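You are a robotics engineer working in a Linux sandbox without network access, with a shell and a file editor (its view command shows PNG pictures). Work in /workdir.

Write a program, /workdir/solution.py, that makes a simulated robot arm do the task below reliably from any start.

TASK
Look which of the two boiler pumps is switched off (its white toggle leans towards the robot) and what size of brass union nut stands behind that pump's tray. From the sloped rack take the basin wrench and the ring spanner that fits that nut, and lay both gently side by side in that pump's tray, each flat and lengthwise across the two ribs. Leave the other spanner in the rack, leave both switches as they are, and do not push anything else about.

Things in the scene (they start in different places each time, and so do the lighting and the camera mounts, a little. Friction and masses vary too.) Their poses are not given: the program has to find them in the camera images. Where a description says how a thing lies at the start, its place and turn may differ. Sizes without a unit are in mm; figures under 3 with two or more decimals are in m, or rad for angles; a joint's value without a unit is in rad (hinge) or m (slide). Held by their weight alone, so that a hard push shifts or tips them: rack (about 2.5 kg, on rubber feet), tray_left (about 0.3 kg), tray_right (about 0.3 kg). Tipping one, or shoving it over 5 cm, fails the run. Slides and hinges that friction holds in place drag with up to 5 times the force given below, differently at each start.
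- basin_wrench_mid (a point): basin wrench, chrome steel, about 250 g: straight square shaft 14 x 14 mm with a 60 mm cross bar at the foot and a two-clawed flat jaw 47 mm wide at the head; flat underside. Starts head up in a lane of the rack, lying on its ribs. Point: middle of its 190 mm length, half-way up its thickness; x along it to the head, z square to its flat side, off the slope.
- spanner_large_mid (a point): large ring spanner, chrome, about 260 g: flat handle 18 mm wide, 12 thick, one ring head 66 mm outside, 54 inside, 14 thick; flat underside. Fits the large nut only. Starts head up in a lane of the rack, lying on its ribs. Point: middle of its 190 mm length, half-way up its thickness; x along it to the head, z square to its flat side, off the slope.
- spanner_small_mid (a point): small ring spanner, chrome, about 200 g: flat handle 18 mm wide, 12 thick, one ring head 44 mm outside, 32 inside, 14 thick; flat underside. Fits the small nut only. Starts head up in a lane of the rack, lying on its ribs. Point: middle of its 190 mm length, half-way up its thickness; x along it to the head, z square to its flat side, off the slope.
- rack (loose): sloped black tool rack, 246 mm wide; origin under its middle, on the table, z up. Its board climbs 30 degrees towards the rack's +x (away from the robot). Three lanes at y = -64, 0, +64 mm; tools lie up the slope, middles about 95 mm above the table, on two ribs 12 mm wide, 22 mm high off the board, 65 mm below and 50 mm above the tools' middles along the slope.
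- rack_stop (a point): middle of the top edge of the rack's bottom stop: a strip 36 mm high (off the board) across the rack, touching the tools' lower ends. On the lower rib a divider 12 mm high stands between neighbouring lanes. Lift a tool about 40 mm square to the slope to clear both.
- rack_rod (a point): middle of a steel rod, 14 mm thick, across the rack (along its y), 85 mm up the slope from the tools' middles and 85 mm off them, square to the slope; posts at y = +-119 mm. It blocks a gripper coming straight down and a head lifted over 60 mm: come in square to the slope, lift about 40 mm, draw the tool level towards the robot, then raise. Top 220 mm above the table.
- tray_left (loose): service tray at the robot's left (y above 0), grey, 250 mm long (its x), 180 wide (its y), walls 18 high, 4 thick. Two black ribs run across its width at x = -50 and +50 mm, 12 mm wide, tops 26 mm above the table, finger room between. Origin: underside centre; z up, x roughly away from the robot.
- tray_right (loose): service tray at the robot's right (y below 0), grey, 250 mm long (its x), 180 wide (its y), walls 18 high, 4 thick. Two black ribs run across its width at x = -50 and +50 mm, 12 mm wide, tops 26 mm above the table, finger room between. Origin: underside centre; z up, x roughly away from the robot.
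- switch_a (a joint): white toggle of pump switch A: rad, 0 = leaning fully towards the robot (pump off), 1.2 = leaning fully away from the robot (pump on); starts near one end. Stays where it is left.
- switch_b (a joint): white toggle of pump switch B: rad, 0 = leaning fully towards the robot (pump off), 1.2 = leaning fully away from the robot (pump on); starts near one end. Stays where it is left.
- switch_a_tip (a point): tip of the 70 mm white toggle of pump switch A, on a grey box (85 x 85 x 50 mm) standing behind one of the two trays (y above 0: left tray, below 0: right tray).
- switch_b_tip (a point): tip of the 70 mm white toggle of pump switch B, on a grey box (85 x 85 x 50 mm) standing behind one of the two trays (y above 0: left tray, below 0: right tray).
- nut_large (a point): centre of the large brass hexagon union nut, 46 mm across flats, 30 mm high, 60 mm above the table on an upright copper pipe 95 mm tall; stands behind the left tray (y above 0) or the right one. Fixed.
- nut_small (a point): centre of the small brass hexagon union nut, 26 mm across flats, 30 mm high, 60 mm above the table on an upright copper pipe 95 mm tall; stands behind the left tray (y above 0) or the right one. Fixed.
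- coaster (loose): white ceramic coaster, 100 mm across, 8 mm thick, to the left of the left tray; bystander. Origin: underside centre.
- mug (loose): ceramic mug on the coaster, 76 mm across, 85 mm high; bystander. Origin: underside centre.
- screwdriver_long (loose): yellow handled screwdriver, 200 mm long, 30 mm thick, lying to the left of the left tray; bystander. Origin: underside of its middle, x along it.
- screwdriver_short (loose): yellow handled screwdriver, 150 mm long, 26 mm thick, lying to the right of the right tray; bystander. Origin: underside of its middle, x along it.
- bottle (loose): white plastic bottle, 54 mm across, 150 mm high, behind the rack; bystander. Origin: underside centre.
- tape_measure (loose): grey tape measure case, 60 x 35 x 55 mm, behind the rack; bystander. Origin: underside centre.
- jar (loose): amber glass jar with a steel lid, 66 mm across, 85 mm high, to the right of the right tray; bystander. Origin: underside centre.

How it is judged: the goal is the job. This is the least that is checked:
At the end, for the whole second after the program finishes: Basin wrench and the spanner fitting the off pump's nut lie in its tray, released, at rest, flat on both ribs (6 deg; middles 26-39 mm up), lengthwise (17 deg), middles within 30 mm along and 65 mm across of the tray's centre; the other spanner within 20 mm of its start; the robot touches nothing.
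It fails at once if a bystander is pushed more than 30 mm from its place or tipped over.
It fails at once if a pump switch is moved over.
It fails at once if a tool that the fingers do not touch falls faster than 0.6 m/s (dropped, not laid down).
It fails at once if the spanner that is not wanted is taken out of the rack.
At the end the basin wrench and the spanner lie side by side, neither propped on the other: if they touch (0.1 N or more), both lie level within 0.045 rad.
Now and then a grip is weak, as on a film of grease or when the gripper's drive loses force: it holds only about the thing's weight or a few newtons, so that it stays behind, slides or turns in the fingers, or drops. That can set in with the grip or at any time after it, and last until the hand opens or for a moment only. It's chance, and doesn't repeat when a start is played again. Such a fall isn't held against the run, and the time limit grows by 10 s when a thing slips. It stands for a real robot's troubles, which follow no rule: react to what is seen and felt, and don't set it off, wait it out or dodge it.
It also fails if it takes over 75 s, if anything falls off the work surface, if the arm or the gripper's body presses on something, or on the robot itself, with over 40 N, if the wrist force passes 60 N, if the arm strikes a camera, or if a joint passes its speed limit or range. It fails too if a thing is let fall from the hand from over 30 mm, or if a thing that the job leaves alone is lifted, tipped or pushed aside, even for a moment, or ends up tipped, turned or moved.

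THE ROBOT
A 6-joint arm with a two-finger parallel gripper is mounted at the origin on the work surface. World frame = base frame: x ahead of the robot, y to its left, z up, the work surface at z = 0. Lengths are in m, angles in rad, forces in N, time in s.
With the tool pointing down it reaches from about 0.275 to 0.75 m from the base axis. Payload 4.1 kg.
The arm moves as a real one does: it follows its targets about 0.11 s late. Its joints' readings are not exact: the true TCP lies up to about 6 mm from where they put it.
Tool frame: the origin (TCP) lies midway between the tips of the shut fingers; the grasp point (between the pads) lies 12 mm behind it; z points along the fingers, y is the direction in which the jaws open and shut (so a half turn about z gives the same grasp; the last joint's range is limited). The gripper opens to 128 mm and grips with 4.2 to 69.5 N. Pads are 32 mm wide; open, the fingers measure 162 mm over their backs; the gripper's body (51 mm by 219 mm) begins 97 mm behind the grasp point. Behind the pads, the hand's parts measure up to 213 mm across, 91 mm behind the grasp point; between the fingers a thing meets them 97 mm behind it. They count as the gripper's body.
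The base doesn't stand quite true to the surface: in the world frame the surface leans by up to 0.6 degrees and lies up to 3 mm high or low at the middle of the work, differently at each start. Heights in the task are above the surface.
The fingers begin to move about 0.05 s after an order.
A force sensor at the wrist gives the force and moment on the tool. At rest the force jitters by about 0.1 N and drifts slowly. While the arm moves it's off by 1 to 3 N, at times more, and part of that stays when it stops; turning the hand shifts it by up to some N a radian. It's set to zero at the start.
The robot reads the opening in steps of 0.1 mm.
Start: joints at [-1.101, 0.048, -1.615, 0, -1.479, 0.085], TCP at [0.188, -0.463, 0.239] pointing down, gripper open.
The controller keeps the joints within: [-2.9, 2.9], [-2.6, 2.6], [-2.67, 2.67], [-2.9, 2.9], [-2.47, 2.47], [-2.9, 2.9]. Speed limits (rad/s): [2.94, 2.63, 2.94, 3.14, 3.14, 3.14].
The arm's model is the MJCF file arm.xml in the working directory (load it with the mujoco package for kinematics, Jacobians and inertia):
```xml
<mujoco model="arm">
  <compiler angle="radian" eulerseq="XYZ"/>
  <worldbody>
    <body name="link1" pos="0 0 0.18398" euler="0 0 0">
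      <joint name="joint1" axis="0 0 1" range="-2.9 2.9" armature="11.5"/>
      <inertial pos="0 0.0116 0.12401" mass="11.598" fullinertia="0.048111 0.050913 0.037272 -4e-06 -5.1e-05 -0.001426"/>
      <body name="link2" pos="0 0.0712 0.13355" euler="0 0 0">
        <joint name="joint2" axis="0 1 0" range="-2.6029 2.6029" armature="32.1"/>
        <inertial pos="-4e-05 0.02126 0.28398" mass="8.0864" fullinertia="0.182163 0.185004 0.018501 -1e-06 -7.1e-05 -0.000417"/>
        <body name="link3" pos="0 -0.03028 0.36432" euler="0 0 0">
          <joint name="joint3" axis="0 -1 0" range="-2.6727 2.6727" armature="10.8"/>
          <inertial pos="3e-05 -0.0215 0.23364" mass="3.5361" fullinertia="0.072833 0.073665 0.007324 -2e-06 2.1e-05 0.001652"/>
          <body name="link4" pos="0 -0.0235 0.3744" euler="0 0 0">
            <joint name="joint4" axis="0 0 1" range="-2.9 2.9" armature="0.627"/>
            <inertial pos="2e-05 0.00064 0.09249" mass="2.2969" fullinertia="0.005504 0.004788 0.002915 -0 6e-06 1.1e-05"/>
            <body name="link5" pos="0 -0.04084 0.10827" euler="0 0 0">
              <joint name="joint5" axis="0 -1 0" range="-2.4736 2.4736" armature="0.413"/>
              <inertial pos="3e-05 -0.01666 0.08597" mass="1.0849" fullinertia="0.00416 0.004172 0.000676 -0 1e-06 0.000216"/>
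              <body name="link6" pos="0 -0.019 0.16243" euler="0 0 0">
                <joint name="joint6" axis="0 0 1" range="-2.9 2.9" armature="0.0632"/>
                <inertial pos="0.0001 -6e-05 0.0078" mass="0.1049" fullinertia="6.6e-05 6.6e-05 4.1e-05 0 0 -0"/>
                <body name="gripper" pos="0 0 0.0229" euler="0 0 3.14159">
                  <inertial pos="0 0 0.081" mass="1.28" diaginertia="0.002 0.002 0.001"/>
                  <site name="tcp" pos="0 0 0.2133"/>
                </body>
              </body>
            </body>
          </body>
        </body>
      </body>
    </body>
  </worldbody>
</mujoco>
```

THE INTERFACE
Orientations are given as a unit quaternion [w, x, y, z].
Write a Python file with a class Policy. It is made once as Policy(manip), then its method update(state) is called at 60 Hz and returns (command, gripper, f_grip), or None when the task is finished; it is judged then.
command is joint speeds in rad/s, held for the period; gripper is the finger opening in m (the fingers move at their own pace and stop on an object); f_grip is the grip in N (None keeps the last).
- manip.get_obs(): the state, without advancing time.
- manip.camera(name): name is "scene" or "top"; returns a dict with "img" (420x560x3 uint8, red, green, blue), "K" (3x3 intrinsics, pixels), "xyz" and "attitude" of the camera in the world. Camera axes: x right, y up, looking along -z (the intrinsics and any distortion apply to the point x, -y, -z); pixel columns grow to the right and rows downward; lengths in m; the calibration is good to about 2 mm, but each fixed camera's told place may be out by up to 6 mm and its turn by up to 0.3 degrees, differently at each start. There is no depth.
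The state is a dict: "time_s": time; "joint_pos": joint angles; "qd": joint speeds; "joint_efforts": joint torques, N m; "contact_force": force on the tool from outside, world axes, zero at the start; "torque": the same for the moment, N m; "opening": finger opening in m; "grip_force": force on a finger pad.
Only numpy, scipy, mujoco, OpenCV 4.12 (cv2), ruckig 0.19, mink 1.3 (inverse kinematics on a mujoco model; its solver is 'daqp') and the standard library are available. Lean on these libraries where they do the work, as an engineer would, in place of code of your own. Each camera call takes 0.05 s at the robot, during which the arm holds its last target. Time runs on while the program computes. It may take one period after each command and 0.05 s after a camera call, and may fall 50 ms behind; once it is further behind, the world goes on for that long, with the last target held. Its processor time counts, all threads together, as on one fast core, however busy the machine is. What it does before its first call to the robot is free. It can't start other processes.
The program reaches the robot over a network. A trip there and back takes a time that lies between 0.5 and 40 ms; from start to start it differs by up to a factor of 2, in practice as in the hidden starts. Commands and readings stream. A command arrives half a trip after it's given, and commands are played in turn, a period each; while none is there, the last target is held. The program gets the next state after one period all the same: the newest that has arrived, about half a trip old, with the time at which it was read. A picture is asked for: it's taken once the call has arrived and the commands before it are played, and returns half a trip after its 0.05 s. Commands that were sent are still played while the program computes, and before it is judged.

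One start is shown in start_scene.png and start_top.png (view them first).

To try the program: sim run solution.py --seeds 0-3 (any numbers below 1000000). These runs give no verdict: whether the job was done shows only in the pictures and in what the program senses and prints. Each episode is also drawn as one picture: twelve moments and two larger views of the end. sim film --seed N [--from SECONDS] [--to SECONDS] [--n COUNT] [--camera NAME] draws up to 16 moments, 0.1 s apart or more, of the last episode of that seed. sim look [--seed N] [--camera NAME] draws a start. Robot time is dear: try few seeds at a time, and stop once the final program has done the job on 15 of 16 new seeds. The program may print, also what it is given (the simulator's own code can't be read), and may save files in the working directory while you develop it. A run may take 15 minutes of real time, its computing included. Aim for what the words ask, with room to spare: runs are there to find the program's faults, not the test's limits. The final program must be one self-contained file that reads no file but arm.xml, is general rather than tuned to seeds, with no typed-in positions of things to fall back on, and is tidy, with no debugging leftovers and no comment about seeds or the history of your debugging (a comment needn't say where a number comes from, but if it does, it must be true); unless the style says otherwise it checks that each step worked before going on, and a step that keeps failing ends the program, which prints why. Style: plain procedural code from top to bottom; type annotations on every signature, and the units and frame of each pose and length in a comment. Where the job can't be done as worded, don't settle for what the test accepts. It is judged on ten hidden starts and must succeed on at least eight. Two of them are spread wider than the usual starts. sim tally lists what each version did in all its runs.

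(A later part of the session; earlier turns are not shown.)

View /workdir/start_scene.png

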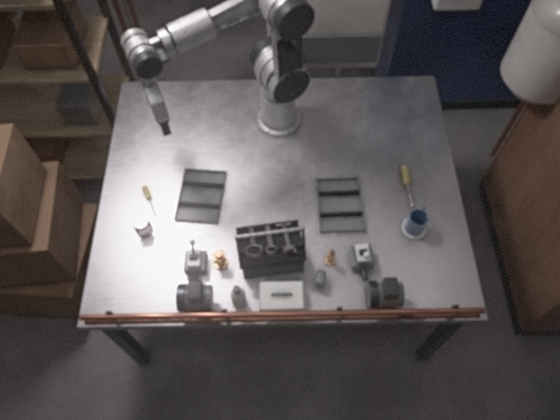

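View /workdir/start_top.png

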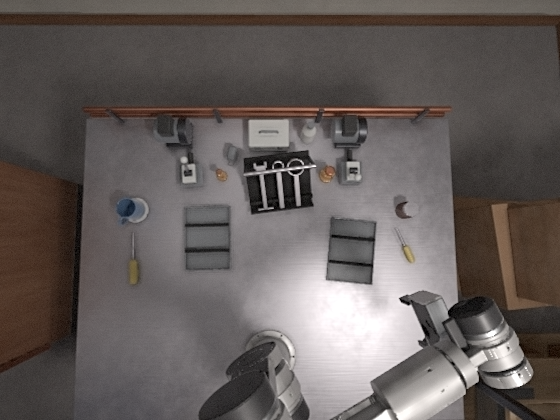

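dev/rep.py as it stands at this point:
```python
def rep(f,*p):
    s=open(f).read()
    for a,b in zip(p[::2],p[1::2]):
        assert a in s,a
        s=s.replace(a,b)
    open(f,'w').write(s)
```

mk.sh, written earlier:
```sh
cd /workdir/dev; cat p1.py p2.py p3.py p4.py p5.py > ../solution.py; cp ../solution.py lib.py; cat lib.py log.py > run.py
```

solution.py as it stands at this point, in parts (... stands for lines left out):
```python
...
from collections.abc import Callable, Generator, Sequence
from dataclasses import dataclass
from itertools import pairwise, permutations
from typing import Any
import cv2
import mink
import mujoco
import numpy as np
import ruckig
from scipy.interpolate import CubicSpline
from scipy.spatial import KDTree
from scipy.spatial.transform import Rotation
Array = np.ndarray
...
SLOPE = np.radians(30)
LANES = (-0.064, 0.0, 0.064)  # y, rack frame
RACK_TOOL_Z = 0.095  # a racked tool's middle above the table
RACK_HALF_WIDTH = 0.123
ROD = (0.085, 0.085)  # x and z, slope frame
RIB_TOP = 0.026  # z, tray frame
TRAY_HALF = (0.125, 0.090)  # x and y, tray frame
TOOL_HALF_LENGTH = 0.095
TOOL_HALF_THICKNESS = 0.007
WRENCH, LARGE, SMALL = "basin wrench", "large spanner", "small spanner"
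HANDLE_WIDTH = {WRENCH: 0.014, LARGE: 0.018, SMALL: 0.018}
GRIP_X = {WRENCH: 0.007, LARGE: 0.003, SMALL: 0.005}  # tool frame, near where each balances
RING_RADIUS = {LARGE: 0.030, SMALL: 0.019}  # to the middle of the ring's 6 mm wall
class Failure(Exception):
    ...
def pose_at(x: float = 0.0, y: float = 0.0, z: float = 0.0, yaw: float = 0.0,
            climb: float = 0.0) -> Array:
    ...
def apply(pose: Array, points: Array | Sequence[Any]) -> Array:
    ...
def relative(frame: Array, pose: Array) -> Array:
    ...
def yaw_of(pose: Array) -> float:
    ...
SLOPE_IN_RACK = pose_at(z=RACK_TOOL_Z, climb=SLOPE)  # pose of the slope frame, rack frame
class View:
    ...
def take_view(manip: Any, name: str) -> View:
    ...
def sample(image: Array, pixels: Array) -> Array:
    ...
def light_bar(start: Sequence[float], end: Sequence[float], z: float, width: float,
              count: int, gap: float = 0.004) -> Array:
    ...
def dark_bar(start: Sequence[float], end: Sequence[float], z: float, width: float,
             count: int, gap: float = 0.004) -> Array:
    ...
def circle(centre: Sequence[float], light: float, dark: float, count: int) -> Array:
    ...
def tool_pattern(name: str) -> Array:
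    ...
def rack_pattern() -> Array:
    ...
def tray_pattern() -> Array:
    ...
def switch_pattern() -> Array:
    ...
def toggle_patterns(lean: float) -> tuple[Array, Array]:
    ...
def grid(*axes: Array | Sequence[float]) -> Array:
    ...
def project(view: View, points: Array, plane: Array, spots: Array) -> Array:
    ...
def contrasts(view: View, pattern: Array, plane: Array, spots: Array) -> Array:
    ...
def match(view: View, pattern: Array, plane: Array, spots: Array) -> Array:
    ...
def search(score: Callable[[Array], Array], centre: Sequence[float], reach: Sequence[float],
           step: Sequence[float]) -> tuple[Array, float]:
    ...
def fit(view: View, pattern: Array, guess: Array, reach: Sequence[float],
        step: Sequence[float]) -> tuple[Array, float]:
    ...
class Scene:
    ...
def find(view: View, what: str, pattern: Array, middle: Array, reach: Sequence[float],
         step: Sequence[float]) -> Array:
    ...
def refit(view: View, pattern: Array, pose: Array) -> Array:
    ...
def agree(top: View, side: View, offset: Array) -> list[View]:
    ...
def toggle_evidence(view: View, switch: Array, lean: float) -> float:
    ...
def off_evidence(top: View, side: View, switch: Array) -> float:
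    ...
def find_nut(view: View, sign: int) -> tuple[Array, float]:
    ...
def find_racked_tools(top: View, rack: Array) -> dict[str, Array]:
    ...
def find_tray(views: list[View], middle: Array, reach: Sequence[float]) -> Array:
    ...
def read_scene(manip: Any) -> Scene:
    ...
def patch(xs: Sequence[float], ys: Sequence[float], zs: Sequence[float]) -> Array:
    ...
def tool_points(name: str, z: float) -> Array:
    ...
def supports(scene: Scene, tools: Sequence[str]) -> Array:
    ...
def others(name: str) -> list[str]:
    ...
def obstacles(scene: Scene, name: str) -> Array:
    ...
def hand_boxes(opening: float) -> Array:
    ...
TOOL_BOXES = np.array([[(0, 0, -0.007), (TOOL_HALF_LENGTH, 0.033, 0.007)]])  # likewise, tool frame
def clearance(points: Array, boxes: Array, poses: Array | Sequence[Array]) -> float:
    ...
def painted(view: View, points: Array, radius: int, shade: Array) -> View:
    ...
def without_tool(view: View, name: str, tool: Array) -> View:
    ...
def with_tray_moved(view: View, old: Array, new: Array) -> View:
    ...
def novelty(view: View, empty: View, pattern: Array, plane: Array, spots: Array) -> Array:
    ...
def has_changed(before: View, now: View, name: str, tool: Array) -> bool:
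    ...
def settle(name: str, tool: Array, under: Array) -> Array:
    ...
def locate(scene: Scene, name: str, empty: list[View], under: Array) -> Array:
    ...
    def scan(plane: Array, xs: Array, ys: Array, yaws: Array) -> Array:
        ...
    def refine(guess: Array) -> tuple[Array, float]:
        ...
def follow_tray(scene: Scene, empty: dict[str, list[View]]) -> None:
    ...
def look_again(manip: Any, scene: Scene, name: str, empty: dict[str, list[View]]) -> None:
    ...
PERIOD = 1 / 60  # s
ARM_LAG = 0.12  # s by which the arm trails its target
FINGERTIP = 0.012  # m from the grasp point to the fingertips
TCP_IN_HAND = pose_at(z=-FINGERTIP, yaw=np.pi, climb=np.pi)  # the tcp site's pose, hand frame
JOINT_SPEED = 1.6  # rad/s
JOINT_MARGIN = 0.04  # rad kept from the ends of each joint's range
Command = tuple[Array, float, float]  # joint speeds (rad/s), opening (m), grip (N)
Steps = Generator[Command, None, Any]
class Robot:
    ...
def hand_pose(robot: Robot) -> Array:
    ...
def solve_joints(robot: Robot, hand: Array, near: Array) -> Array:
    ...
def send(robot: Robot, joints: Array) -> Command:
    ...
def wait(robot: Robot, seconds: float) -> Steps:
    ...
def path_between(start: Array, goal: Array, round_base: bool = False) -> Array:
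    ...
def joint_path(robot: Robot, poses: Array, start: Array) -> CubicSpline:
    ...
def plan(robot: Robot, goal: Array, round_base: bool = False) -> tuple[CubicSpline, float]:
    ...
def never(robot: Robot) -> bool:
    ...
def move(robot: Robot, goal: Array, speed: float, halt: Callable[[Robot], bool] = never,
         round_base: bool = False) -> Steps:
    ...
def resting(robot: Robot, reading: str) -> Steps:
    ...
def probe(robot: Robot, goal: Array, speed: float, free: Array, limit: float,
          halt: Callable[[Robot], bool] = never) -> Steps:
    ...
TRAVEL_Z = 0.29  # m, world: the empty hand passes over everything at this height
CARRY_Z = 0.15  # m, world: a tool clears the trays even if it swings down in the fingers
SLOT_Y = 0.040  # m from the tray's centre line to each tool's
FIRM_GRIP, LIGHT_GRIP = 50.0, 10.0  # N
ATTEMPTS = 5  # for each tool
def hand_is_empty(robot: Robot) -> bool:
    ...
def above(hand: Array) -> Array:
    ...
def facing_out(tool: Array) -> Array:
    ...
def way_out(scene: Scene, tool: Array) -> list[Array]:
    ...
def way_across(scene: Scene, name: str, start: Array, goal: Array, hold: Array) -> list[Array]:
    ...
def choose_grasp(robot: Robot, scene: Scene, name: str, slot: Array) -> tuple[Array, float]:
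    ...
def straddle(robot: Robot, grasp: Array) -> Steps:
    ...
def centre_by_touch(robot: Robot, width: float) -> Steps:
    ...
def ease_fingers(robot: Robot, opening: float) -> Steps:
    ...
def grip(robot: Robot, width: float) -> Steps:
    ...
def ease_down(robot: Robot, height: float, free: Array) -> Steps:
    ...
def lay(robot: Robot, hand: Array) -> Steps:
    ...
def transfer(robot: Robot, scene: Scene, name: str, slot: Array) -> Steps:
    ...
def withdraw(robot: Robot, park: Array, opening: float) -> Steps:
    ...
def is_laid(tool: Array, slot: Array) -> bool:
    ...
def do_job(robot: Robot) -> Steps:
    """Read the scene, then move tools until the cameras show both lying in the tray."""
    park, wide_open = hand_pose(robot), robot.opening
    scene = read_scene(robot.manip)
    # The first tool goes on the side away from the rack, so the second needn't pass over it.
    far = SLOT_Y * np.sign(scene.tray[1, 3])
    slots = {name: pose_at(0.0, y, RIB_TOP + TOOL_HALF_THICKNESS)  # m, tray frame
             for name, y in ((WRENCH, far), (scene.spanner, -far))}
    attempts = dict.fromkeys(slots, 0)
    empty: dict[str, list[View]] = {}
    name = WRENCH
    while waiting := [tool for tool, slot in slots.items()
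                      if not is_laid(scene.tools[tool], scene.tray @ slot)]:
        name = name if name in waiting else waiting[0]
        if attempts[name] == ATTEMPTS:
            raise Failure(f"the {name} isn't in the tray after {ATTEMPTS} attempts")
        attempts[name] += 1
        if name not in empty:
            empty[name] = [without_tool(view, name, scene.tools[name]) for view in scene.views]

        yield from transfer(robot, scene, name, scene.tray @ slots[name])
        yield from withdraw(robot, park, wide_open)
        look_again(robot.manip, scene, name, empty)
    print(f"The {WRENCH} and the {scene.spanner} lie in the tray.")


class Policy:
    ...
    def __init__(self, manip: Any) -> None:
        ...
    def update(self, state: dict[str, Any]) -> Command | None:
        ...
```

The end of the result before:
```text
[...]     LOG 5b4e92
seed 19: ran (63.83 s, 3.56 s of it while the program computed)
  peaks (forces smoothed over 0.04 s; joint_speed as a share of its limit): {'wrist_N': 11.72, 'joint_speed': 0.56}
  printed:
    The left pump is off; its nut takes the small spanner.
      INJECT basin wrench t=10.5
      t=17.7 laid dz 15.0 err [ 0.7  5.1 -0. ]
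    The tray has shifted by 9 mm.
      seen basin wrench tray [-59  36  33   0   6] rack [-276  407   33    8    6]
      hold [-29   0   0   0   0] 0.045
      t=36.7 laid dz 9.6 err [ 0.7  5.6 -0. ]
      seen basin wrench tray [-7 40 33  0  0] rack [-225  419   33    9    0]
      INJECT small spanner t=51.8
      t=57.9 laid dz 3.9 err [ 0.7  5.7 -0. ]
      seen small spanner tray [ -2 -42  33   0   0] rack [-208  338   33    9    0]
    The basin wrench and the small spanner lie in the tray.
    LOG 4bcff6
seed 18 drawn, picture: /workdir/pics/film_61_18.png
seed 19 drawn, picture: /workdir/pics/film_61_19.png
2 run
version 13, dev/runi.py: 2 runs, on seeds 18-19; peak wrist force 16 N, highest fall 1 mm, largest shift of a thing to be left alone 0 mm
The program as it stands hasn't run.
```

```bash
cd /workdir/dev; python - <<'E'
from rep import rep
rep('p5.py','''    print(f"The {WRENCH} and the {scene.spanner} lie in the tray.")
''','''
    for name in slots:
        along, across, _ = 1000 * relative(scene.tray, scene.tools[name])[:3, 3]  # mm, tray frame
        print(f"The {name} lies in the tray, {along:.0f} mm along and {across:.0f} mm across.")
    spare = SMALL if scene.spanner == LARGE else LARGE
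    if match(scene.views[0], tool_pattern(spare), scene.tools[spare], np.zeros((1, 3)))[0] < 0.25:
        raise Failure(f"the {spare} no longer lies where it was in the rack")
''')
E
sh mk.sh; cd ..; python - <<'E'
import ast
src=open('solution.py').read(); t=ast.parse(src)
for n in ast.walk(t):
    if isinstance(n,ast.FunctionDef):
        assert n.returns is not None and all(a.annotation or a.arg=='self' for a in n.args.args),n.name
        if src.count(n.name)<2: print('unused',n.name)
print(max(map(len,src.split('\n'))), '\n\n\n\n' in src)
E
sed -n '/reading the scene/,/handling the tools/p' solution.py | sed -n '1,40p;95,130p;215,330p'; sim run solution.py --seeds 100-107
```

```text
unused __init__
100 False
# ------------------------------------------------------------------------- reading the scene

@dataclass
class Scene:
    """What the cameras have found."""
    rack: Array  # world pose
    tray: Array  # world pose of the tray of the pump that is off
    other_tray: Array  # world pose
    switches: list[Array]  # world poses, on the table under each hub
    nuts: list[Array]  # world poses, on the table under each nut
    spanner: str  # the one that fits that pump's nut
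    tools: dict[str, Array]  # world pose of each tool where it was last seen or laid
    offset: Array  # how far the scene camera sees things from where the top one does; m, world
    views: list[View]  # the latest top and scene pictures, brought into agreement


def find(view: View, what: str, pattern: Array, middle: Array, reach: Sequence[float],
         step: Sequence[float]) -> Array:
    """World pose of a thing that stands on the table within reach (m, m, rad) of middle."""
    pose, score = fit(view, pattern, middle, reach, step)
    if score < 0.3:
        raise Failure(f"can't see the {what}")
    return pose


def refit(view: View, pattern: Array, pose: Array) -> Array:
    """World pose at which this camera sees what the other one saw at the given world pose."""
    return fit(view, pattern, pose, (0.024, 0.024, 0.0), (0.004, 0.004, 0.01))[0]


def agree(top: View, side: View, offset: Array) -> list[View]:
    """Both views, each corrected by half of the offset (m, world) between them."""
    return [View(view.colour, view.shade, view.matrix @ pose_at(*(share * offset)))
            for view, share in ((top, -0.5), (side, 0.5))]


def toggle_evidence(view: View, switch: Array, lean: float) -> float:
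    """How clearly the switch at this world pose shows a toggle with this lean (rad)."""
    ball, stem = toggle_patterns(lean)
    spots = grid((-0.003, 0, 0.003), (-0.003, 0, 0.003), (0,))
    top, side = take_view(manip, "top"), take_view(manip, "scene")
    switches = [find(top, "pump switch", switch_pattern(), pose_at(0.67, sign * 0.34),
                     (0.18, 0.26, 0.9), (0.006, 0.006, 0.18)) for sign in (1, -1)]
    left_off = off_evidence(top, side, switches[0]) - off_evidence(top, side, switches[1])
    if abs(left_off) < 0.3:
        raise Failure("can't tell which pump is off")
    sign = 1 if left_off > 0 else -1
    nuts = {s: find_nut(top, s) for s in (sign, -sign)}
    own, other = (area + find_nut(side, s)[1] for s, (_, area) in nuts.items())
    if max(own, other) < 1.1 * min(own, other):
        raise Failure("can't tell the large nut from the small one")
    spanner = LARGE if own > other else SMALL
    print(f"The {'left' if sign > 0 else 'right'} pump is off; its nut takes the {spanner}.")

    rack = find(top, "rack", rack_pattern(), pose_at(0.58), (0.22, 0.30, 1.0), (0.008, 0.008, 0.09))
    offset = refit(side, rack_pattern(), rack)[:3, 3] - rack[:3, 3]
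    views = agree(top, side, offset)
    rack = pose_at(*(offset / 2)) @ rack
    tray, other_tray = (find_tray(views, pose_at(0.42, s * 0.36), (0.20, 0.24, 0.7))
                        for s in (sign, -sign))
    return Scene(rack, tray, other_tray, switches, [pose for pose, _ in nuts.values()], spanner,
                 find_racked_tools(views[0], rack), offset, views)


# ------------------------------------------------------------- things in the way, as points

def patch(xs: Sequence[float], ys: Sequence[float], zs: Sequence[float]) -> Array:
    """Points at most 7 mm apart that fill the box between these limits (m)."""
    return grid(*[np.linspace(low, high, int(np.ceil((high - low) / 0.007)) + 1)
                  for low, high in (xs, ys, zs)])


def tool_points(name: str, z: float) -> Array:
    """Points that cover a tool's footprint at height z; m, tool frame."""
    half = HANDLE_WIDTH[name] / 2
    points = np.concatenate([patch((-TOOL_HALF_LENGTH, 0.03), (-half, half), (0, 0)),
    first, second = ((view.matrix @ pose @ pose_at(z=0.02))[:, [0, 1, 3]] for pose in (old, new))
    moved = cv2.warpPerspective(view.shade, second @ np.linalg.inv(first), view.shade.shape[::-1])
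    area = patch(*[(-half, half) for half in TRAY_HALF], (0.02, 0.02))
    return painted(view, np.concatenate([apply(old, area), apply(new, area)]), 5, moved)


def novelty(view: View, empty: View, pattern: Array, plane: Array, spots: Array) -> Array:
    """How well (0 to 1) each spot fits edges that the empty view lacks.

    Chrome can be lighter or darker than what lies under it, but is evenly lit itself.
    """
    pixels = project(view, pattern, plane, spots)
    now, before = sample(view.shade, pixels), sample(empty.shade, pixels)
    inside = now[:, 0::2]
    edge, old_edge = inside - now[:, 1::2], before[:, 0::2] - before[:, 1::2]
    fresh = np.minimum(np.abs(edge), np.abs(edge - old_edge))
    uneven = np.abs(inside - np.median(inside, axis=1, keepdims=True))
    return np.mean(fresh / (fresh + 0.07) / (1 + (uneven / 0.25) ** 2), axis=1)


def has_changed(before: View, now: View, name: str, tool: Array) -> bool:
    """Whether the outline of a tool at this world pose differs between two of a camera's views."""
    old, new = (contrasts(view, tool_pattern(name), tool, np.zeros((1, 3)))
                for view in (before, now))
    return bool(np.abs(new - old).mean() > 0.08)


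def settle(name: str, tool: Array, under: Array) -> Array:
    """World pose in which a tool, with this one's x, y and heading, rests on points or table."""
    flat = pose_at(tool[0, 3], tool[1, 3], yaw=yaw_of(tool))
    footprint = apply(relative(flat, tool), tool_points(name, -TOOL_HALF_THICKNESS)) * (1, 1, 0)
    local = apply(np.linalg.inv(flat), under)
    distances = KDTree(footprint[:, :2]).query(local[:, :2], distance_upper_bound=0.005)[0]
    x, _, z = np.concatenate([footprint, local[np.isfinite(distances)]]).T
    climbs = np.radians(np.arange(-40, 41))
    heights = np.max(z - np.tan(climbs)[:, None] * x, axis=1)
    climb = climbs[heights.argmin()]
    return flat @ pose_at(z=heights.min() + TOOL_HALF_THICKNESS / np.cos(climb), climb=climb)


def locate(scene: Scene, name: str, empty: list[View], under: Array) -> Array:
    """World pose of a tool wherever it now lies; empty are the views without it."""
    pattern, top = tool_pattern(name), scene.views[0]
    taken = np.concatenate([apply(scene.tools[other], tool_points(other, 0.0))
                            for other in others(name)])
    empty = [painted(bare, taken, 2, view.shade) for bare, view in zip(empty, scene.views)]
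    changed = cv2.dilate(cv2.blur(np.abs(top.shade - empty[0].shade), (3, 3)), np.ones((5, 5)))

    def scan(plane: Array, xs: Array, ys: Array, yaws: Array) -> Array:
        """World pose of the best spot in the top view, of those where the picture has changed."""
        places = grid(xs, ys, (0,))
        change = sample(changed, project(top, np.zeros(3), plane, places))[:, 0]
        places = places[change >= min(0.06, change.max())]
        scores = np.array([novelty(top, empty[0], pattern, plane, places + (0, 0, yaw))
                           for yaw in yaws])
        turn, place = np.unravel_index(scores.argmax(), scores.shape)
        return plane @ pose_at(*places[place], yaws[turn])

    def refine(guess: Array) -> tuple[Array, float]:
        """World pose and score of the best fit to both views, near a world pose."""
        (x, y, yaw), score = search(
            lambda spots: sum(weight * novelty(view, bare, pattern, guess, spots)
                              for weight, view, bare in zip((0.75, 0.25), scene.views, empty)),
            (0, 0, 0), (0.015, 0.012, 0.08), (0.003, 0.003, 0.04))
        return guess @ pose_at(x, y, yaw=yaw), score

    # It may lie in a lane, lean over the rack's stop, or lie about level on a tray or the table.
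    slope = scene.rack @ SLOPE_IN_RACK
    across = np.arange(-0.16, 0.16, 0.004)
    fits = [refine(scan(slope, np.zeros(1), across, np.arange(-0.2, 0.21, 0.04)))]
    stop = scene.rack @ pose_at(*apply(SLOPE_IN_RACK, (-0.100, 0, 0.014)))
    guesses = [scan(stop @ pose_at(climb=climb), np.arange(-0.10, 0.13, 0.005), across,
                    np.arange(-0.7, 0.71, 0.07)) for climb in (0.3, 0.5)]
    guesses.append(scan(pose_at(z=0.02), np.arange(0.15, 0.70, 0.005),
                        np.arange(-0.62, 0.62, 0.005), np.arange(-np.pi, np.pi, 0.08)))
    for guess in [*guesses, scene.tools[name]]:
        guess = refine(settle(name, guess, under))[0]
        fits.append(refine(settle(name, guess, under)))
    tool, score = max(fits, key=lambda found: found[1])
    if score < 0.36:
        raise Failure(f"can't see the {name} any more")
    in_its_lane = np.linalg.norm(tool[:2, 3] - fits[0][0][:2, 3]) < 0.005
    return fits[0][0] if in_its_lane and relative(slope, fits[0][0])[0, 3] > -0.008 else tool


def follow_tray(scene: Scene, empty: dict[str, list[View]]) -> None:
    """If the tray has been nudged, update its pose and its place in the tools' empty views."""
    tray = find_tray(scene.views, scene.tray, (0.06, 0.06, 0.4))
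    shift = relative(scene.tray, tray)
    distance = np.linalg.norm(shift[:3, 3])
    if distance > 0.007 or abs(yaw_of(shift)) > 0.06:
        print(f"The tray has shifted by {1000 * distance:.0f} mm.")
        for name, views in empty.items():
            empty[name] = [with_tray_moved(view, scene.tray, tray) for view in views]
        scene.tray = tray


def look_again(manip: Any, scene: Scene, name: str, empty: dict[str, list[View]]) -> None:
    """Update the scene after handling the named tool; empty holds views without each tool."""
    before = scene.views[0]
    scene.views = agree(take_view(manip, "top"), take_view(manip, "scene"), scene.offset)
    follow_tray(scene, empty)
    scene.tools[name] = locate(scene, name, empty[name], supports(scene, others(name)))
    for other in empty.keys() - {name}:
        if has_changed(before, scene.views[0], other, scene.tools[other]):
            # Only the tool that was handled last can have come to lie on another.
            scene.tools[other] = locate(scene, other, empty[other], supports(scene, []))
            scene.tools[name] = locate(scene, name, empty[name], supports(scene, others(name)))


# ----------------------------------------------------------------------------- moving the arm
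# Whatever takes time is a generator that yields one command for each control period.

PERIOD = 1 / 60  # s
ARM_LAG = 0.12  # s by which the arm trails its target
FINGERTIP = 0.012  # m from the grasp point to the fingertips
seed 100: ran (42.72 s, 1.71 s of it while the program computed)
  peaks (forces smoothed over 0.04 s; joint_speed as a share of its limit): {'wrist_N': 8.59, 'joint_speed': 0.56}
  printed:
    The left pump is off; its nut takes the small spanner.
    The basin wrench lies in the tray, -1 mm along and 39 mm across.
    The small spanner lies in the tray, -0 mm along and -42 mm across.
seed 101: ran (44.68 s, 1.6 s of it while the program computed)
  peaks (forces smoothed over 0.04 s; joint_speed as a share of its limit): {'wrist_N': 10.02, 'joint_speed': 0.56}
  printed:
    The left pump is off; its nut takes the large spanner.
    The grip is weak; gripping again.
    The basin wrench lies in the tray, -4 mm along and 35 mm across.
    The large spanner lies in the tray, -1 mm along and -45 mm across.
seed 102: ran (42.17 s, 1.33 s of it while the program computed)
  peaks (forces smoothed over 0.04 s; joint_speed as a share of its limit): {'wrist_N': 7.34, 'joint_speed': 0.56}
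  printed:
    The left pump is off; its nut takes the large spanner.
    The basin wrench lies in the tray, -4 mm along and 41 mm across.
    The large spanner lies in the tray, -1 mm along and -40 mm across.
seed 103: ran (44.86 s, 1.51 s of it while the program computed)
  peaks (forces smoothed over 0.04 s; joint_speed as a share of its limit): {'wrist_N': 10.88, 'joint_speed': 0.56}
  printed:
    The left pump is off; its nut takes the small spanner.
    The basin wrench lies in the tray, -2 mm along and 42 mm across.
    The small spanner lies in the tray, -2 mm along and -43 mm across.
seed 104: ran (43.85 s, 1.52 s of it while the program computed)
  peaks (forces smoothed over 0.04 s; joint_speed as a share of its limit): {'wrist_N': 10.22, 'joint_speed': 0.56}
  printed:
    The right pump is off; its nut takes the large spanner.
    The basin wrench lies in the tray, 0 mm along and -36 mm across.
    The large spanner lies in the tray, 5 mm along and 45 mm across.
seed 105: ran (41.35 s, 2.34 s of it while the program computed)
  peaks (forces smoothed over 0.04 s; joint_speed as a share of its limit): {'wrist_N': 9.56, 'joint_speed': 0.56}
  printed:
    The right pump is off; its nut takes the large spanner.
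    The basin wrench lies in the tray, 2 mm along and -40 mm across.
    The large spanner lies in the tray, 2 mm along and 41 mm across.
seed 106: ran (42.04 s, 1.58 s of it while the program computed)
  peaks (forces smoothed over 0.04 s; joint_speed as a share of its limit): {'wrist_N': 10.3, 'joint_speed': 0.55}
  printed:
    The left pump is off; its nut takes the small spanner.
    The basin wrench lies in the tray, 1 mm along and 37 mm across.
    The small spanner lies in the tray, -2 mm along and -43 mm across.
seed 107: ran (42.13 s, 1.72 s of it while the program computed)
  peaks (forces smoothed over 0.04 s; joint_speed as a share of its limit): {'wrist_N': 9.65, 'joint_speed': 0.56}
  printed:
    The left pump is off; its nut takes the large spanner.
    The basin wrench lies in the tray, -0 mm along and 37 mm across.
    The large spanner lies in the tray, -2 mm along and -44 mm across.
seed 100 drawn, picture: /workdir/pics/film_69_100.png
seed 101 drawn, picture: /workdir/pics/film_69_101.png
seed 102 drawn, picture: /workdir/pics/film_69_102.png
seed 103 drawn, picture: /workdir/pics/film_69_103.png
seed 104 drawn, picture: /workdir/pics/film_69_104.png
seed 105 drawn, picture: /workdir/pics/film_69_105.png
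seed 106 drawn, picture: /workdir/pics/film_69_106.png
seed 107 drawn, picture: /workdir/pics/film_69_107.png
8 run
```

```bash
cd /workdir; sed -i 's/where it was last seen or laid/when it was last seen/' dev/p2.py; cp solution.py dev/prev.py; sh dev/mk.sh; diff dev/prev.py solution.py; sim run solution.py --seeds 108-115 | grep -v drawn; sim tally | tail -3; python - <<'E'
import cv2,glob,numpy as np
for k,r in(('v',range(100,108)),('w',range(108,116))):
    ims=[]
    for s in r:
        im=cv2.imread(glob.glob(f'pics/film_*_{s}.png')[0])[795:1005,100:500]; im=cv2.resize(im,None,fx=2.4,fy=2.4,interpolation=cv2.INTER_CUBIC); cv2.putText(im,str(s),(5,30),0,1,(0,255,255),2); ims.append(im)
    cv2.imwrite(f'pics/{k}.png',np.vstack([np.hstack(ims[i:i+2]) for i in range(0,8,2)]))
E
```

View /workdir/pics/v.png

View /workdir/pics/w.png

```text
246c246
<     tools: dict[str, Array]  # world pose of each tool where it was last seen or laid
---
>     tools: dict[str, Array]  # world pose of each tool when it was last seen
seed 108: ran (41.48 s, 1.7 s of it while the program computed)
  peaks (forces smoothed over 0.04 s; joint_speed as a share of its limit): {'wrist_N': 10.26, 'joint_speed': 0.56}
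  printed:
    The left pump is off; its nut takes the large spanner.
    The basin wrench lies in the tray, 2 mm along and 41 mm across.
    The large spanner lies in the tray, 2 mm along and -40 mm across.
seed 109: ran (40.09 s, 1.76 s of it while the program computed)
  peaks (forces smoothed over 0.04 s; joint_speed as a share of its limit): {'wrist_N': 8.6, 'joint_speed': 0.54}
  printed:
    The right pump is off; its nut takes the small spanner.
    The basin wrench lies in the tray, 4 mm along and -43 mm across.
    The small spanner lies in the tray, 5 mm along and 39 mm across.
seed 110: ran (42.22 s, 1.85 s of it while the program computed)
  peaks (forces smoothed over 0.04 s; joint_speed as a share of its limit): {'wrist_N': 15.88, 'joint_speed': 0.56}
  printed:
    The left pump is off; its nut takes the small spanner.
    The basin wrench lies in the tray, -2 mm along and 38 mm across.
    The small spanner lies in the tray, -3 mm along and -42 mm across.
seed 111: ran (43.88 s, 1.57 s of it while the program computed)
  peaks (forces smoothed over 0.04 s; joint_speed as a share of its limit): {'wrist_N': 9.42, 'joint_speed': 0.56}
  printed:
    The left pump is off; its nut takes the large spanner.
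    The grip is weak; gripping again.
    The basin wrench lies in the tray, 2 mm along and 40 mm across.
    The large spanner lies in the tray, 3 mm along and -41 mm across.
seed 112: ran (41.33 s, 2.42 s of it while the program computed)
  peaks (forces smoothed over 0.04 s; joint_speed as a share of its limit): {'wrist_N': 16.62, 'joint_speed': 0.56}
  printed:
    The right pump is off; its nut takes the small spanner.
    The basin wrench lies in the tray, -1 mm along and -40 mm across.
    The small spanner lies in the tray, 4 mm along and 40 mm across.
seed 113: ran (45.61 s, 3.02 s of it while the program computed)
  peaks (forces smoothed over 0.04 s; joint_speed as a share of its limit): {'wrist_N': 13.99, 'joint_speed': 0.56}
  printed:
    The left pump is off; its nut takes the large spanner.
    The basin wrench lies in the tray, 0 mm along and 45 mm across.
    The large spanner lies in the tray, -0 mm along and -38 mm across.
seed 114: ran (44.47 s, 1.93 s of it while the program computed)
  peaks (forces smoothed over 0.04 s; joint_speed as a share of its limit): {'wrist_N': 7.87, 'joint_speed': 0.56}
  printed:
    The left pump is off; its nut takes the large spanner.
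    The grip is weak; gripping again.
    The basin wrench lies in the tray, -1 mm along and 40 mm across.
    The large spanner lies in the tray, -1 mm along and -41 mm across.
seed 115: ran (41.75 s, 1.55 s of it while the program computed)
  peaks (forces smoothed over 0.04 s; joint_speed as a share of its limit): {'wrist_N': 8.08, 'joint_speed': 0.55}
  printed:
    The right pump is off; its nut takes the large spanner.
    The basin wrench lies in the tray, 4 mm along and -38 mm across.
    The large spanner lies in the tray, 3 mm along and 42 mm across.
8 run
version 13, dev/runi.py: 2 runs, on seeds 18-19; peak wrist force 16 N, highest fall 1 mm, largest shift of a thing to be left alone 0 mm
version 14, solution.py: 8 runs, on seeds 100-107; peak wrist force 11 N, highest fall 0 mm, largest shift of a thing to be left alone 0 mm
version 15, solution.py as it stands: 8 runs, on seeds 108-115; peak wrist force 17 N, highest fall 0 mm, largest shift of a thing to be left alone 0 mm
```

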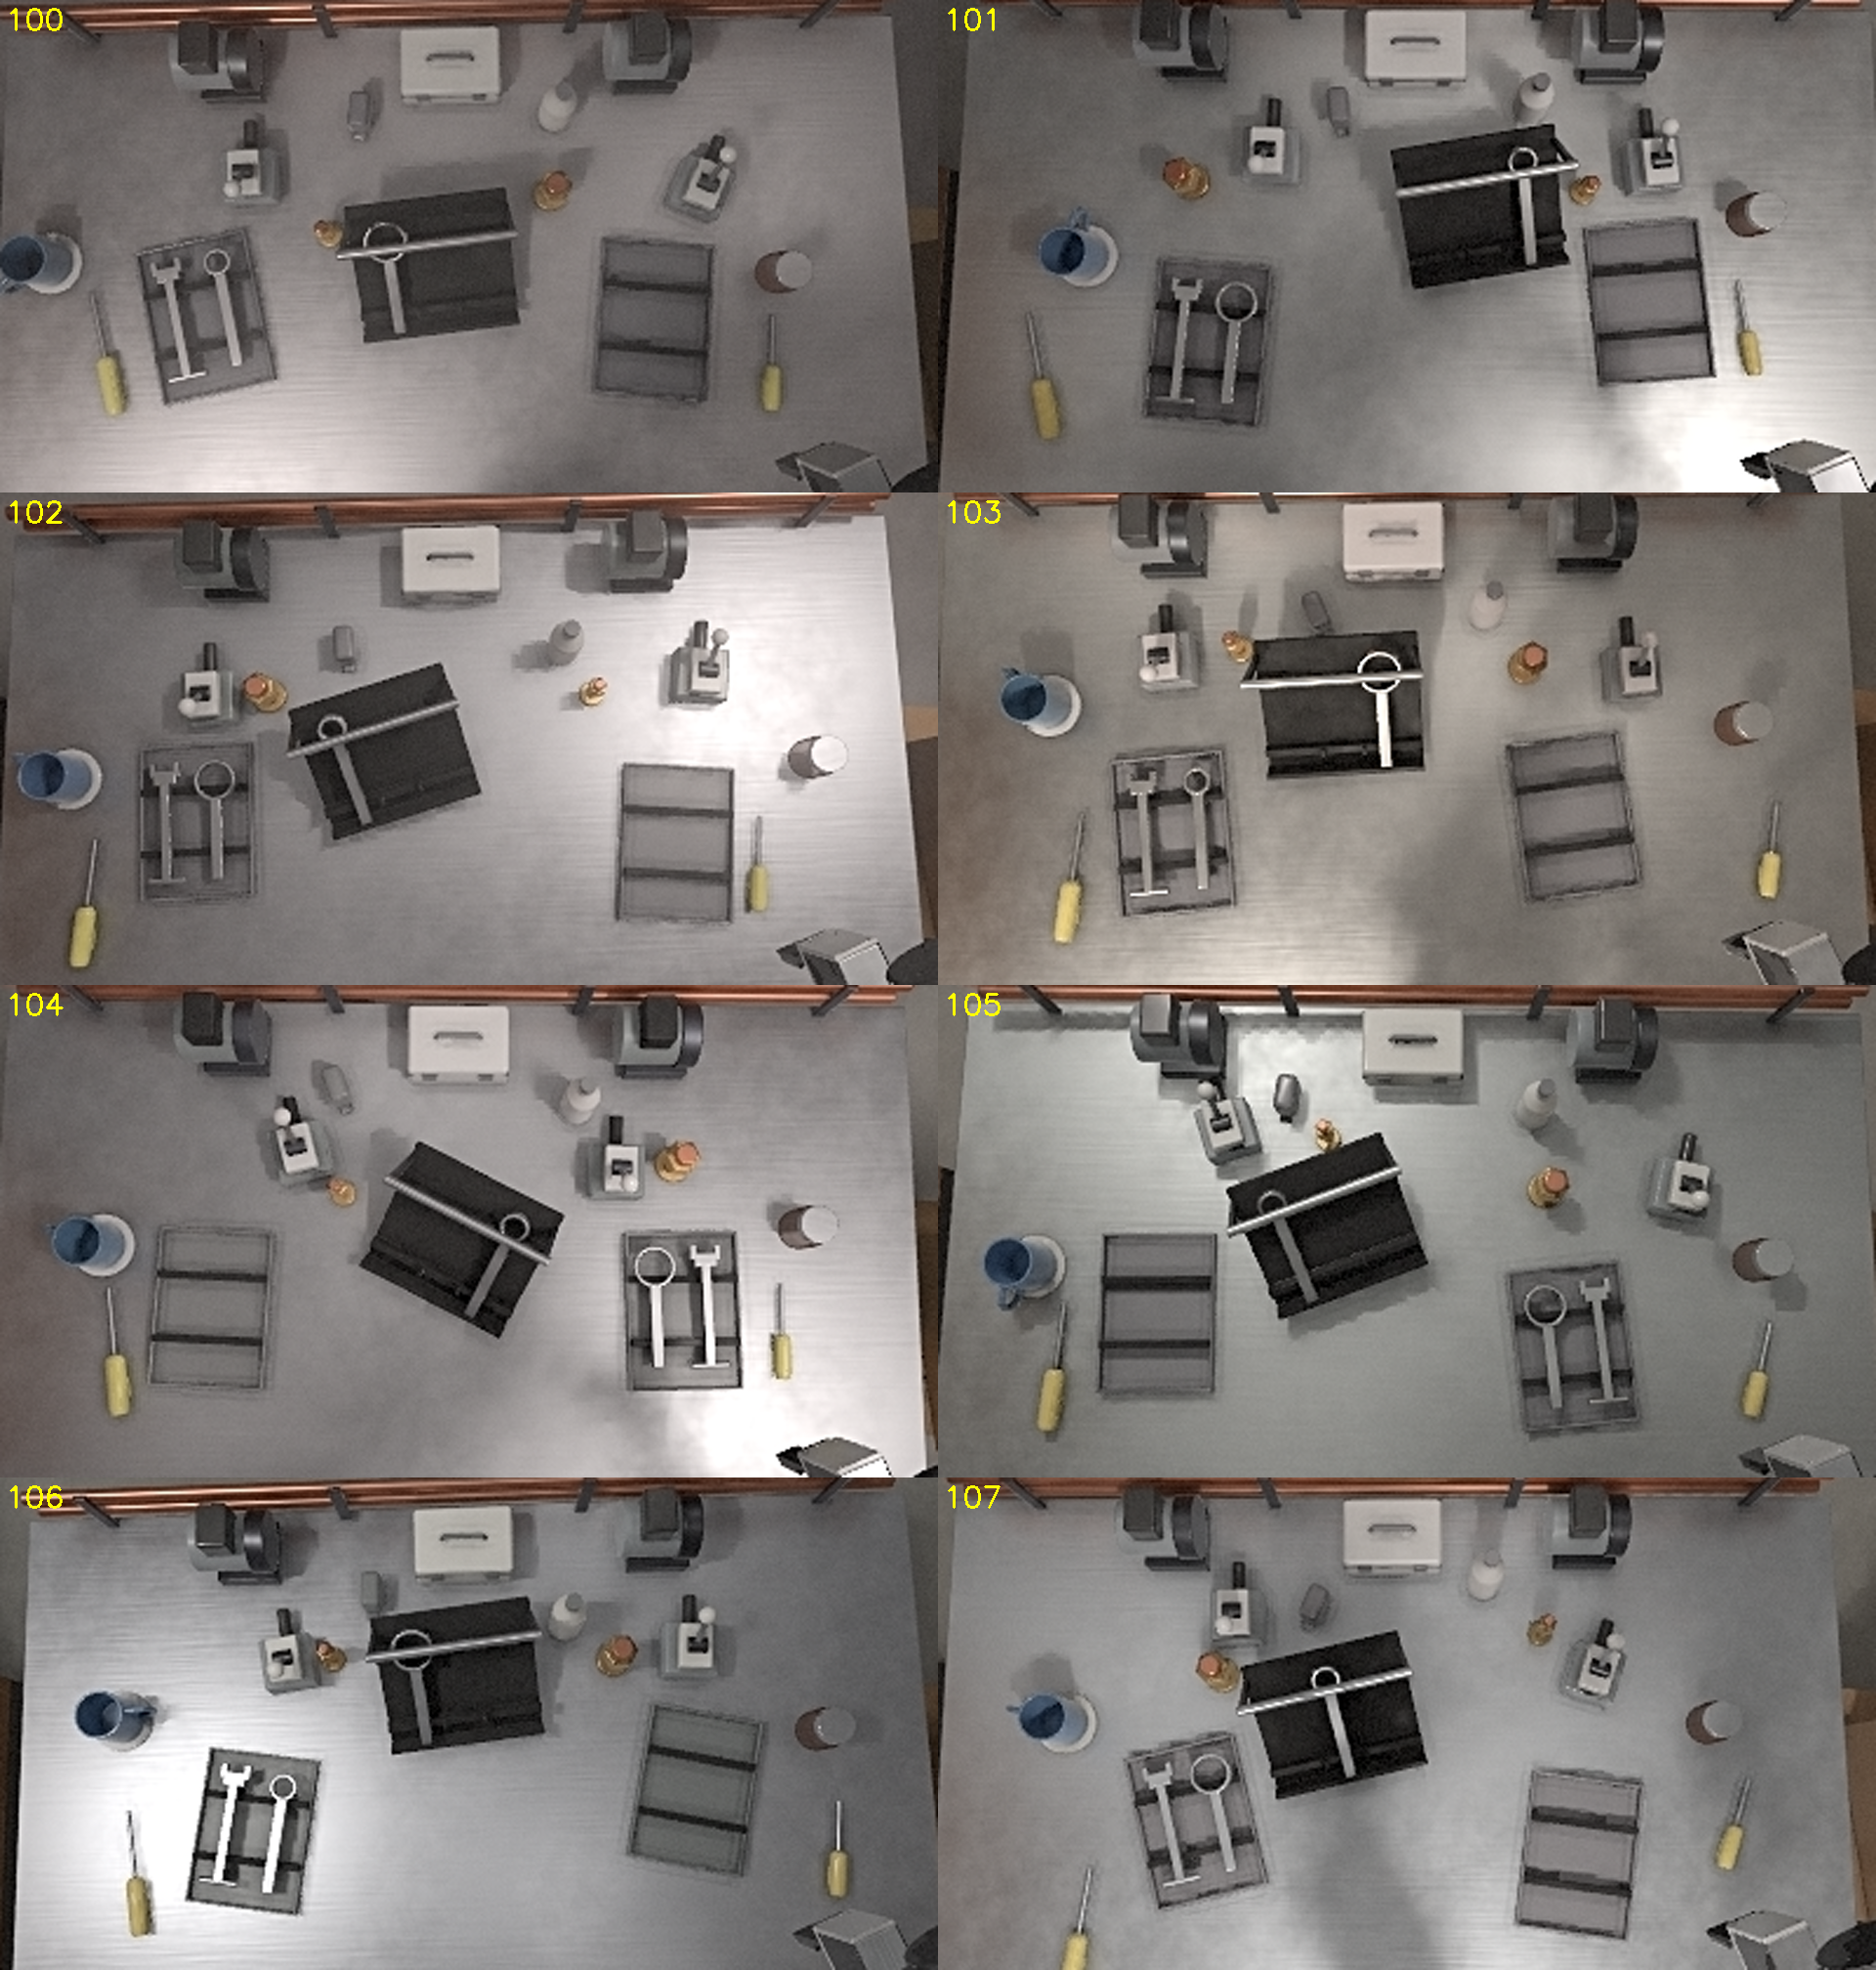

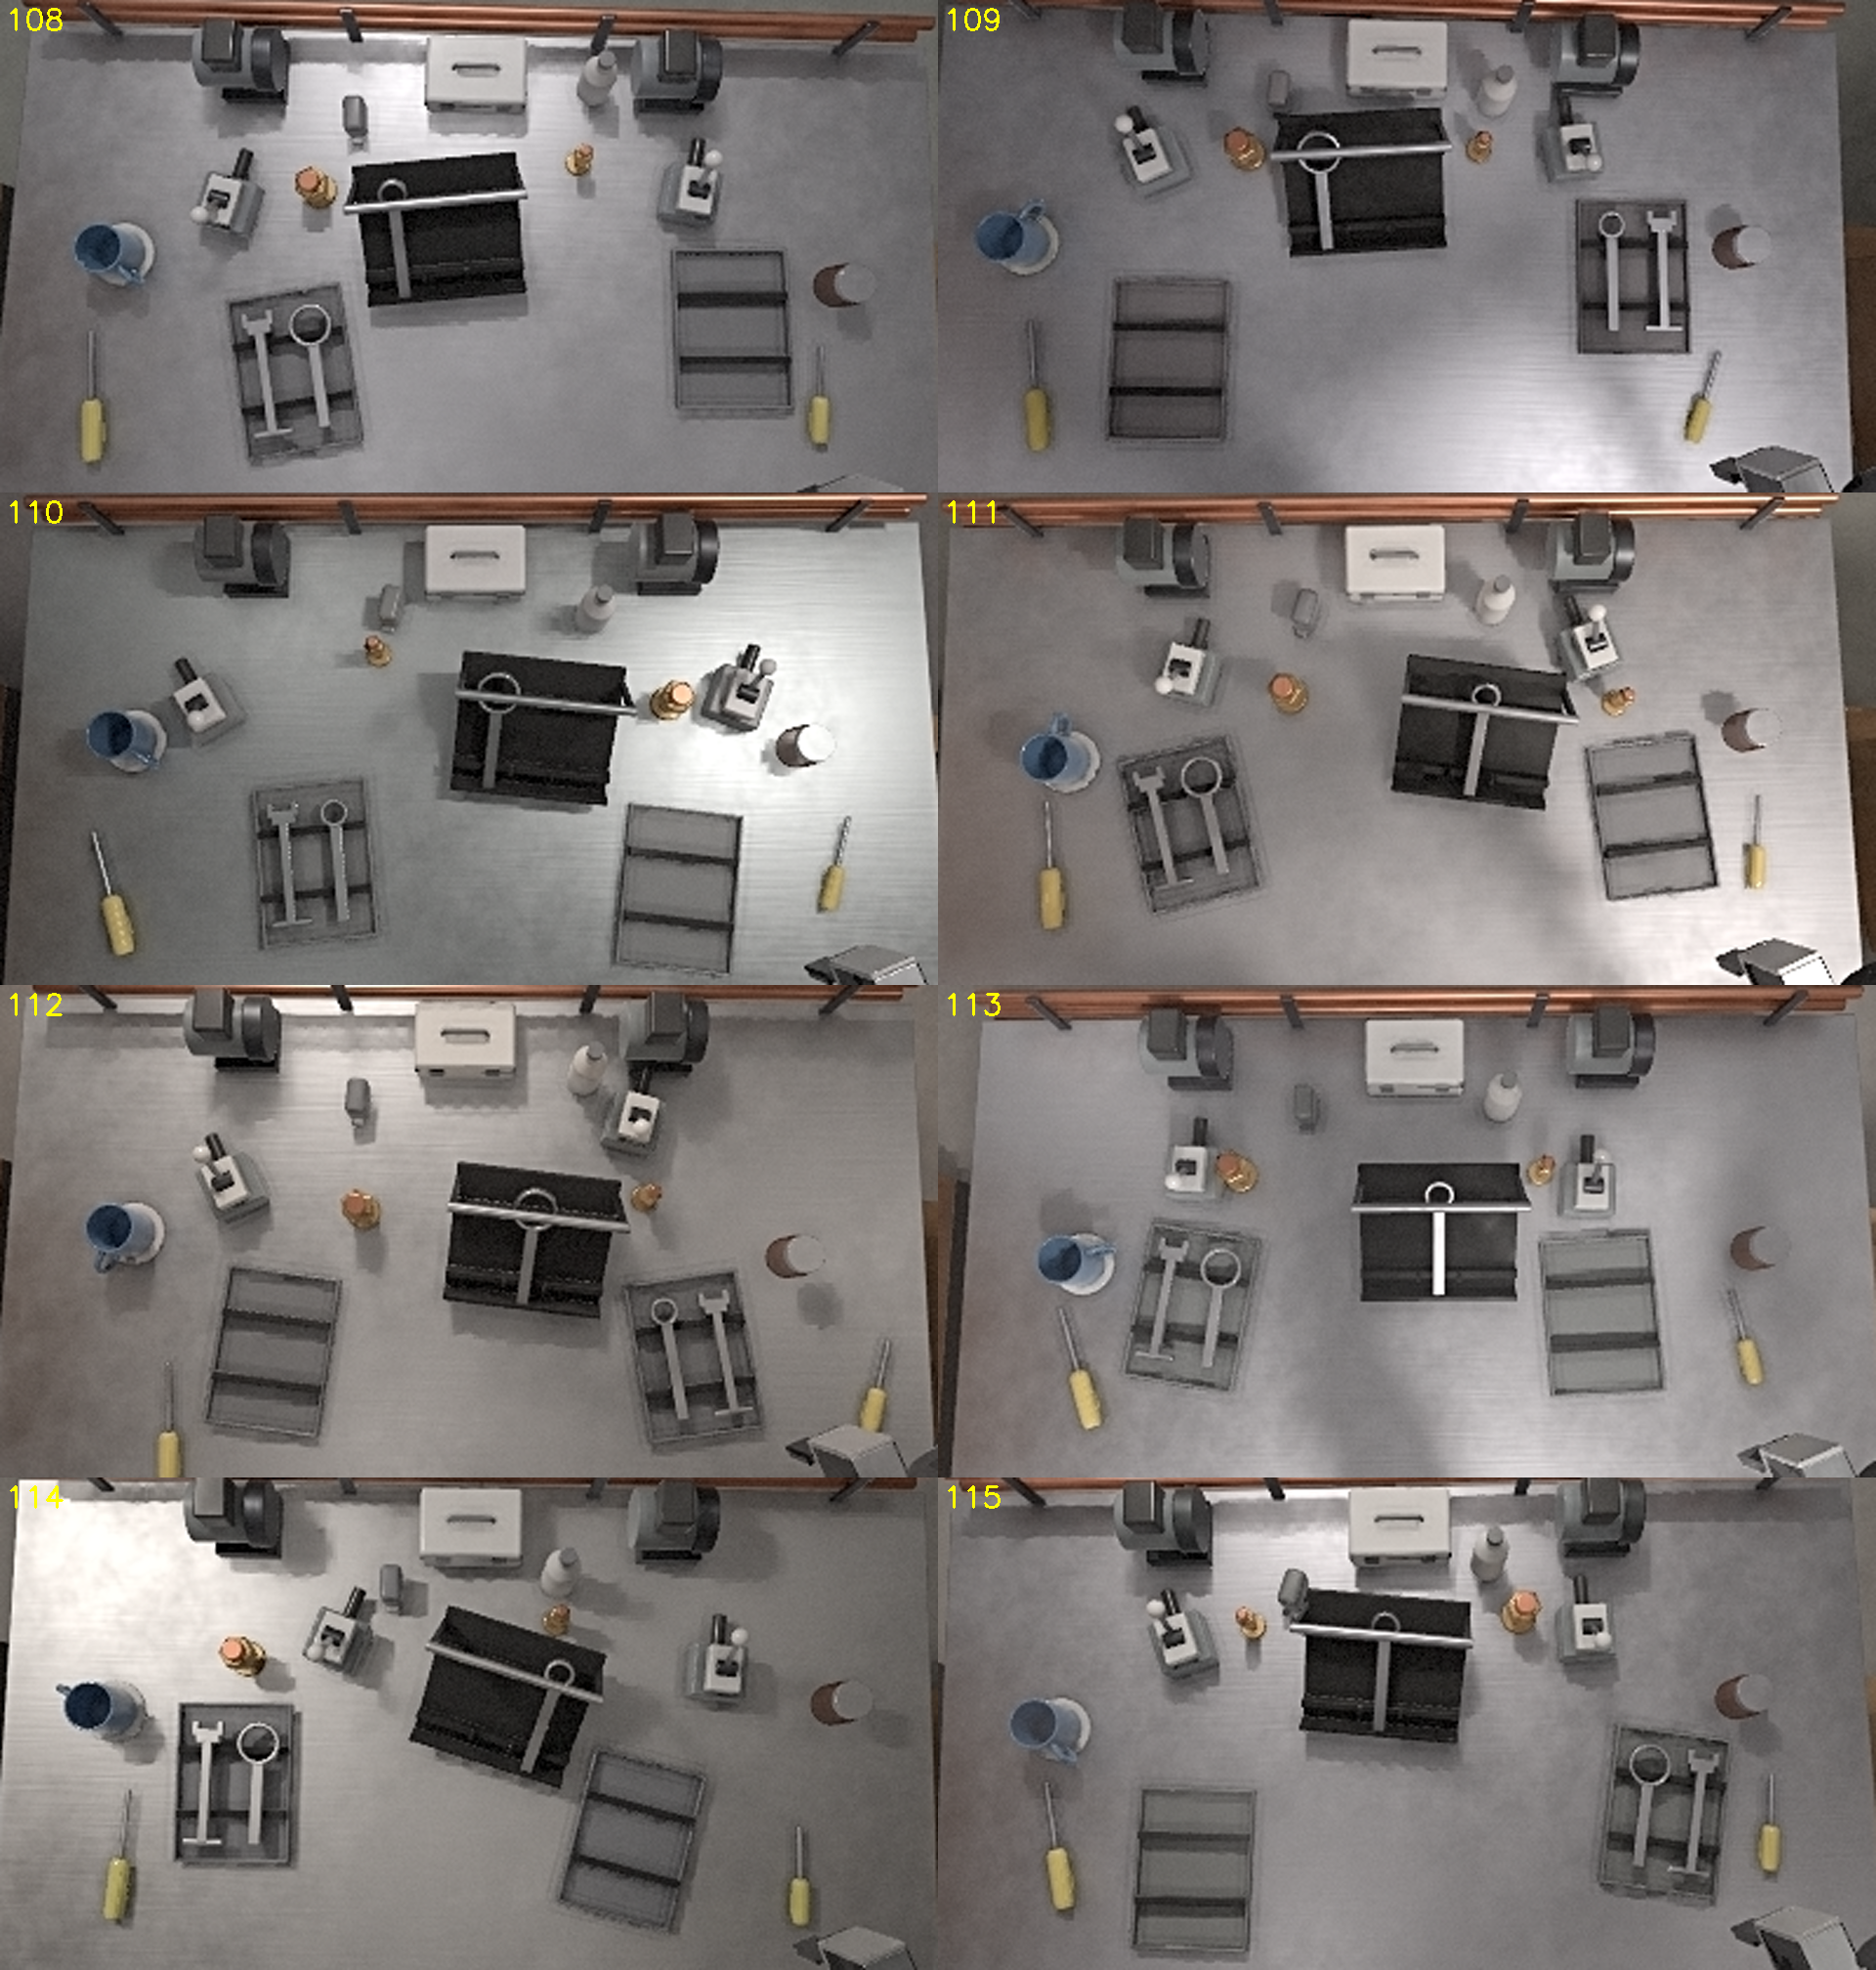

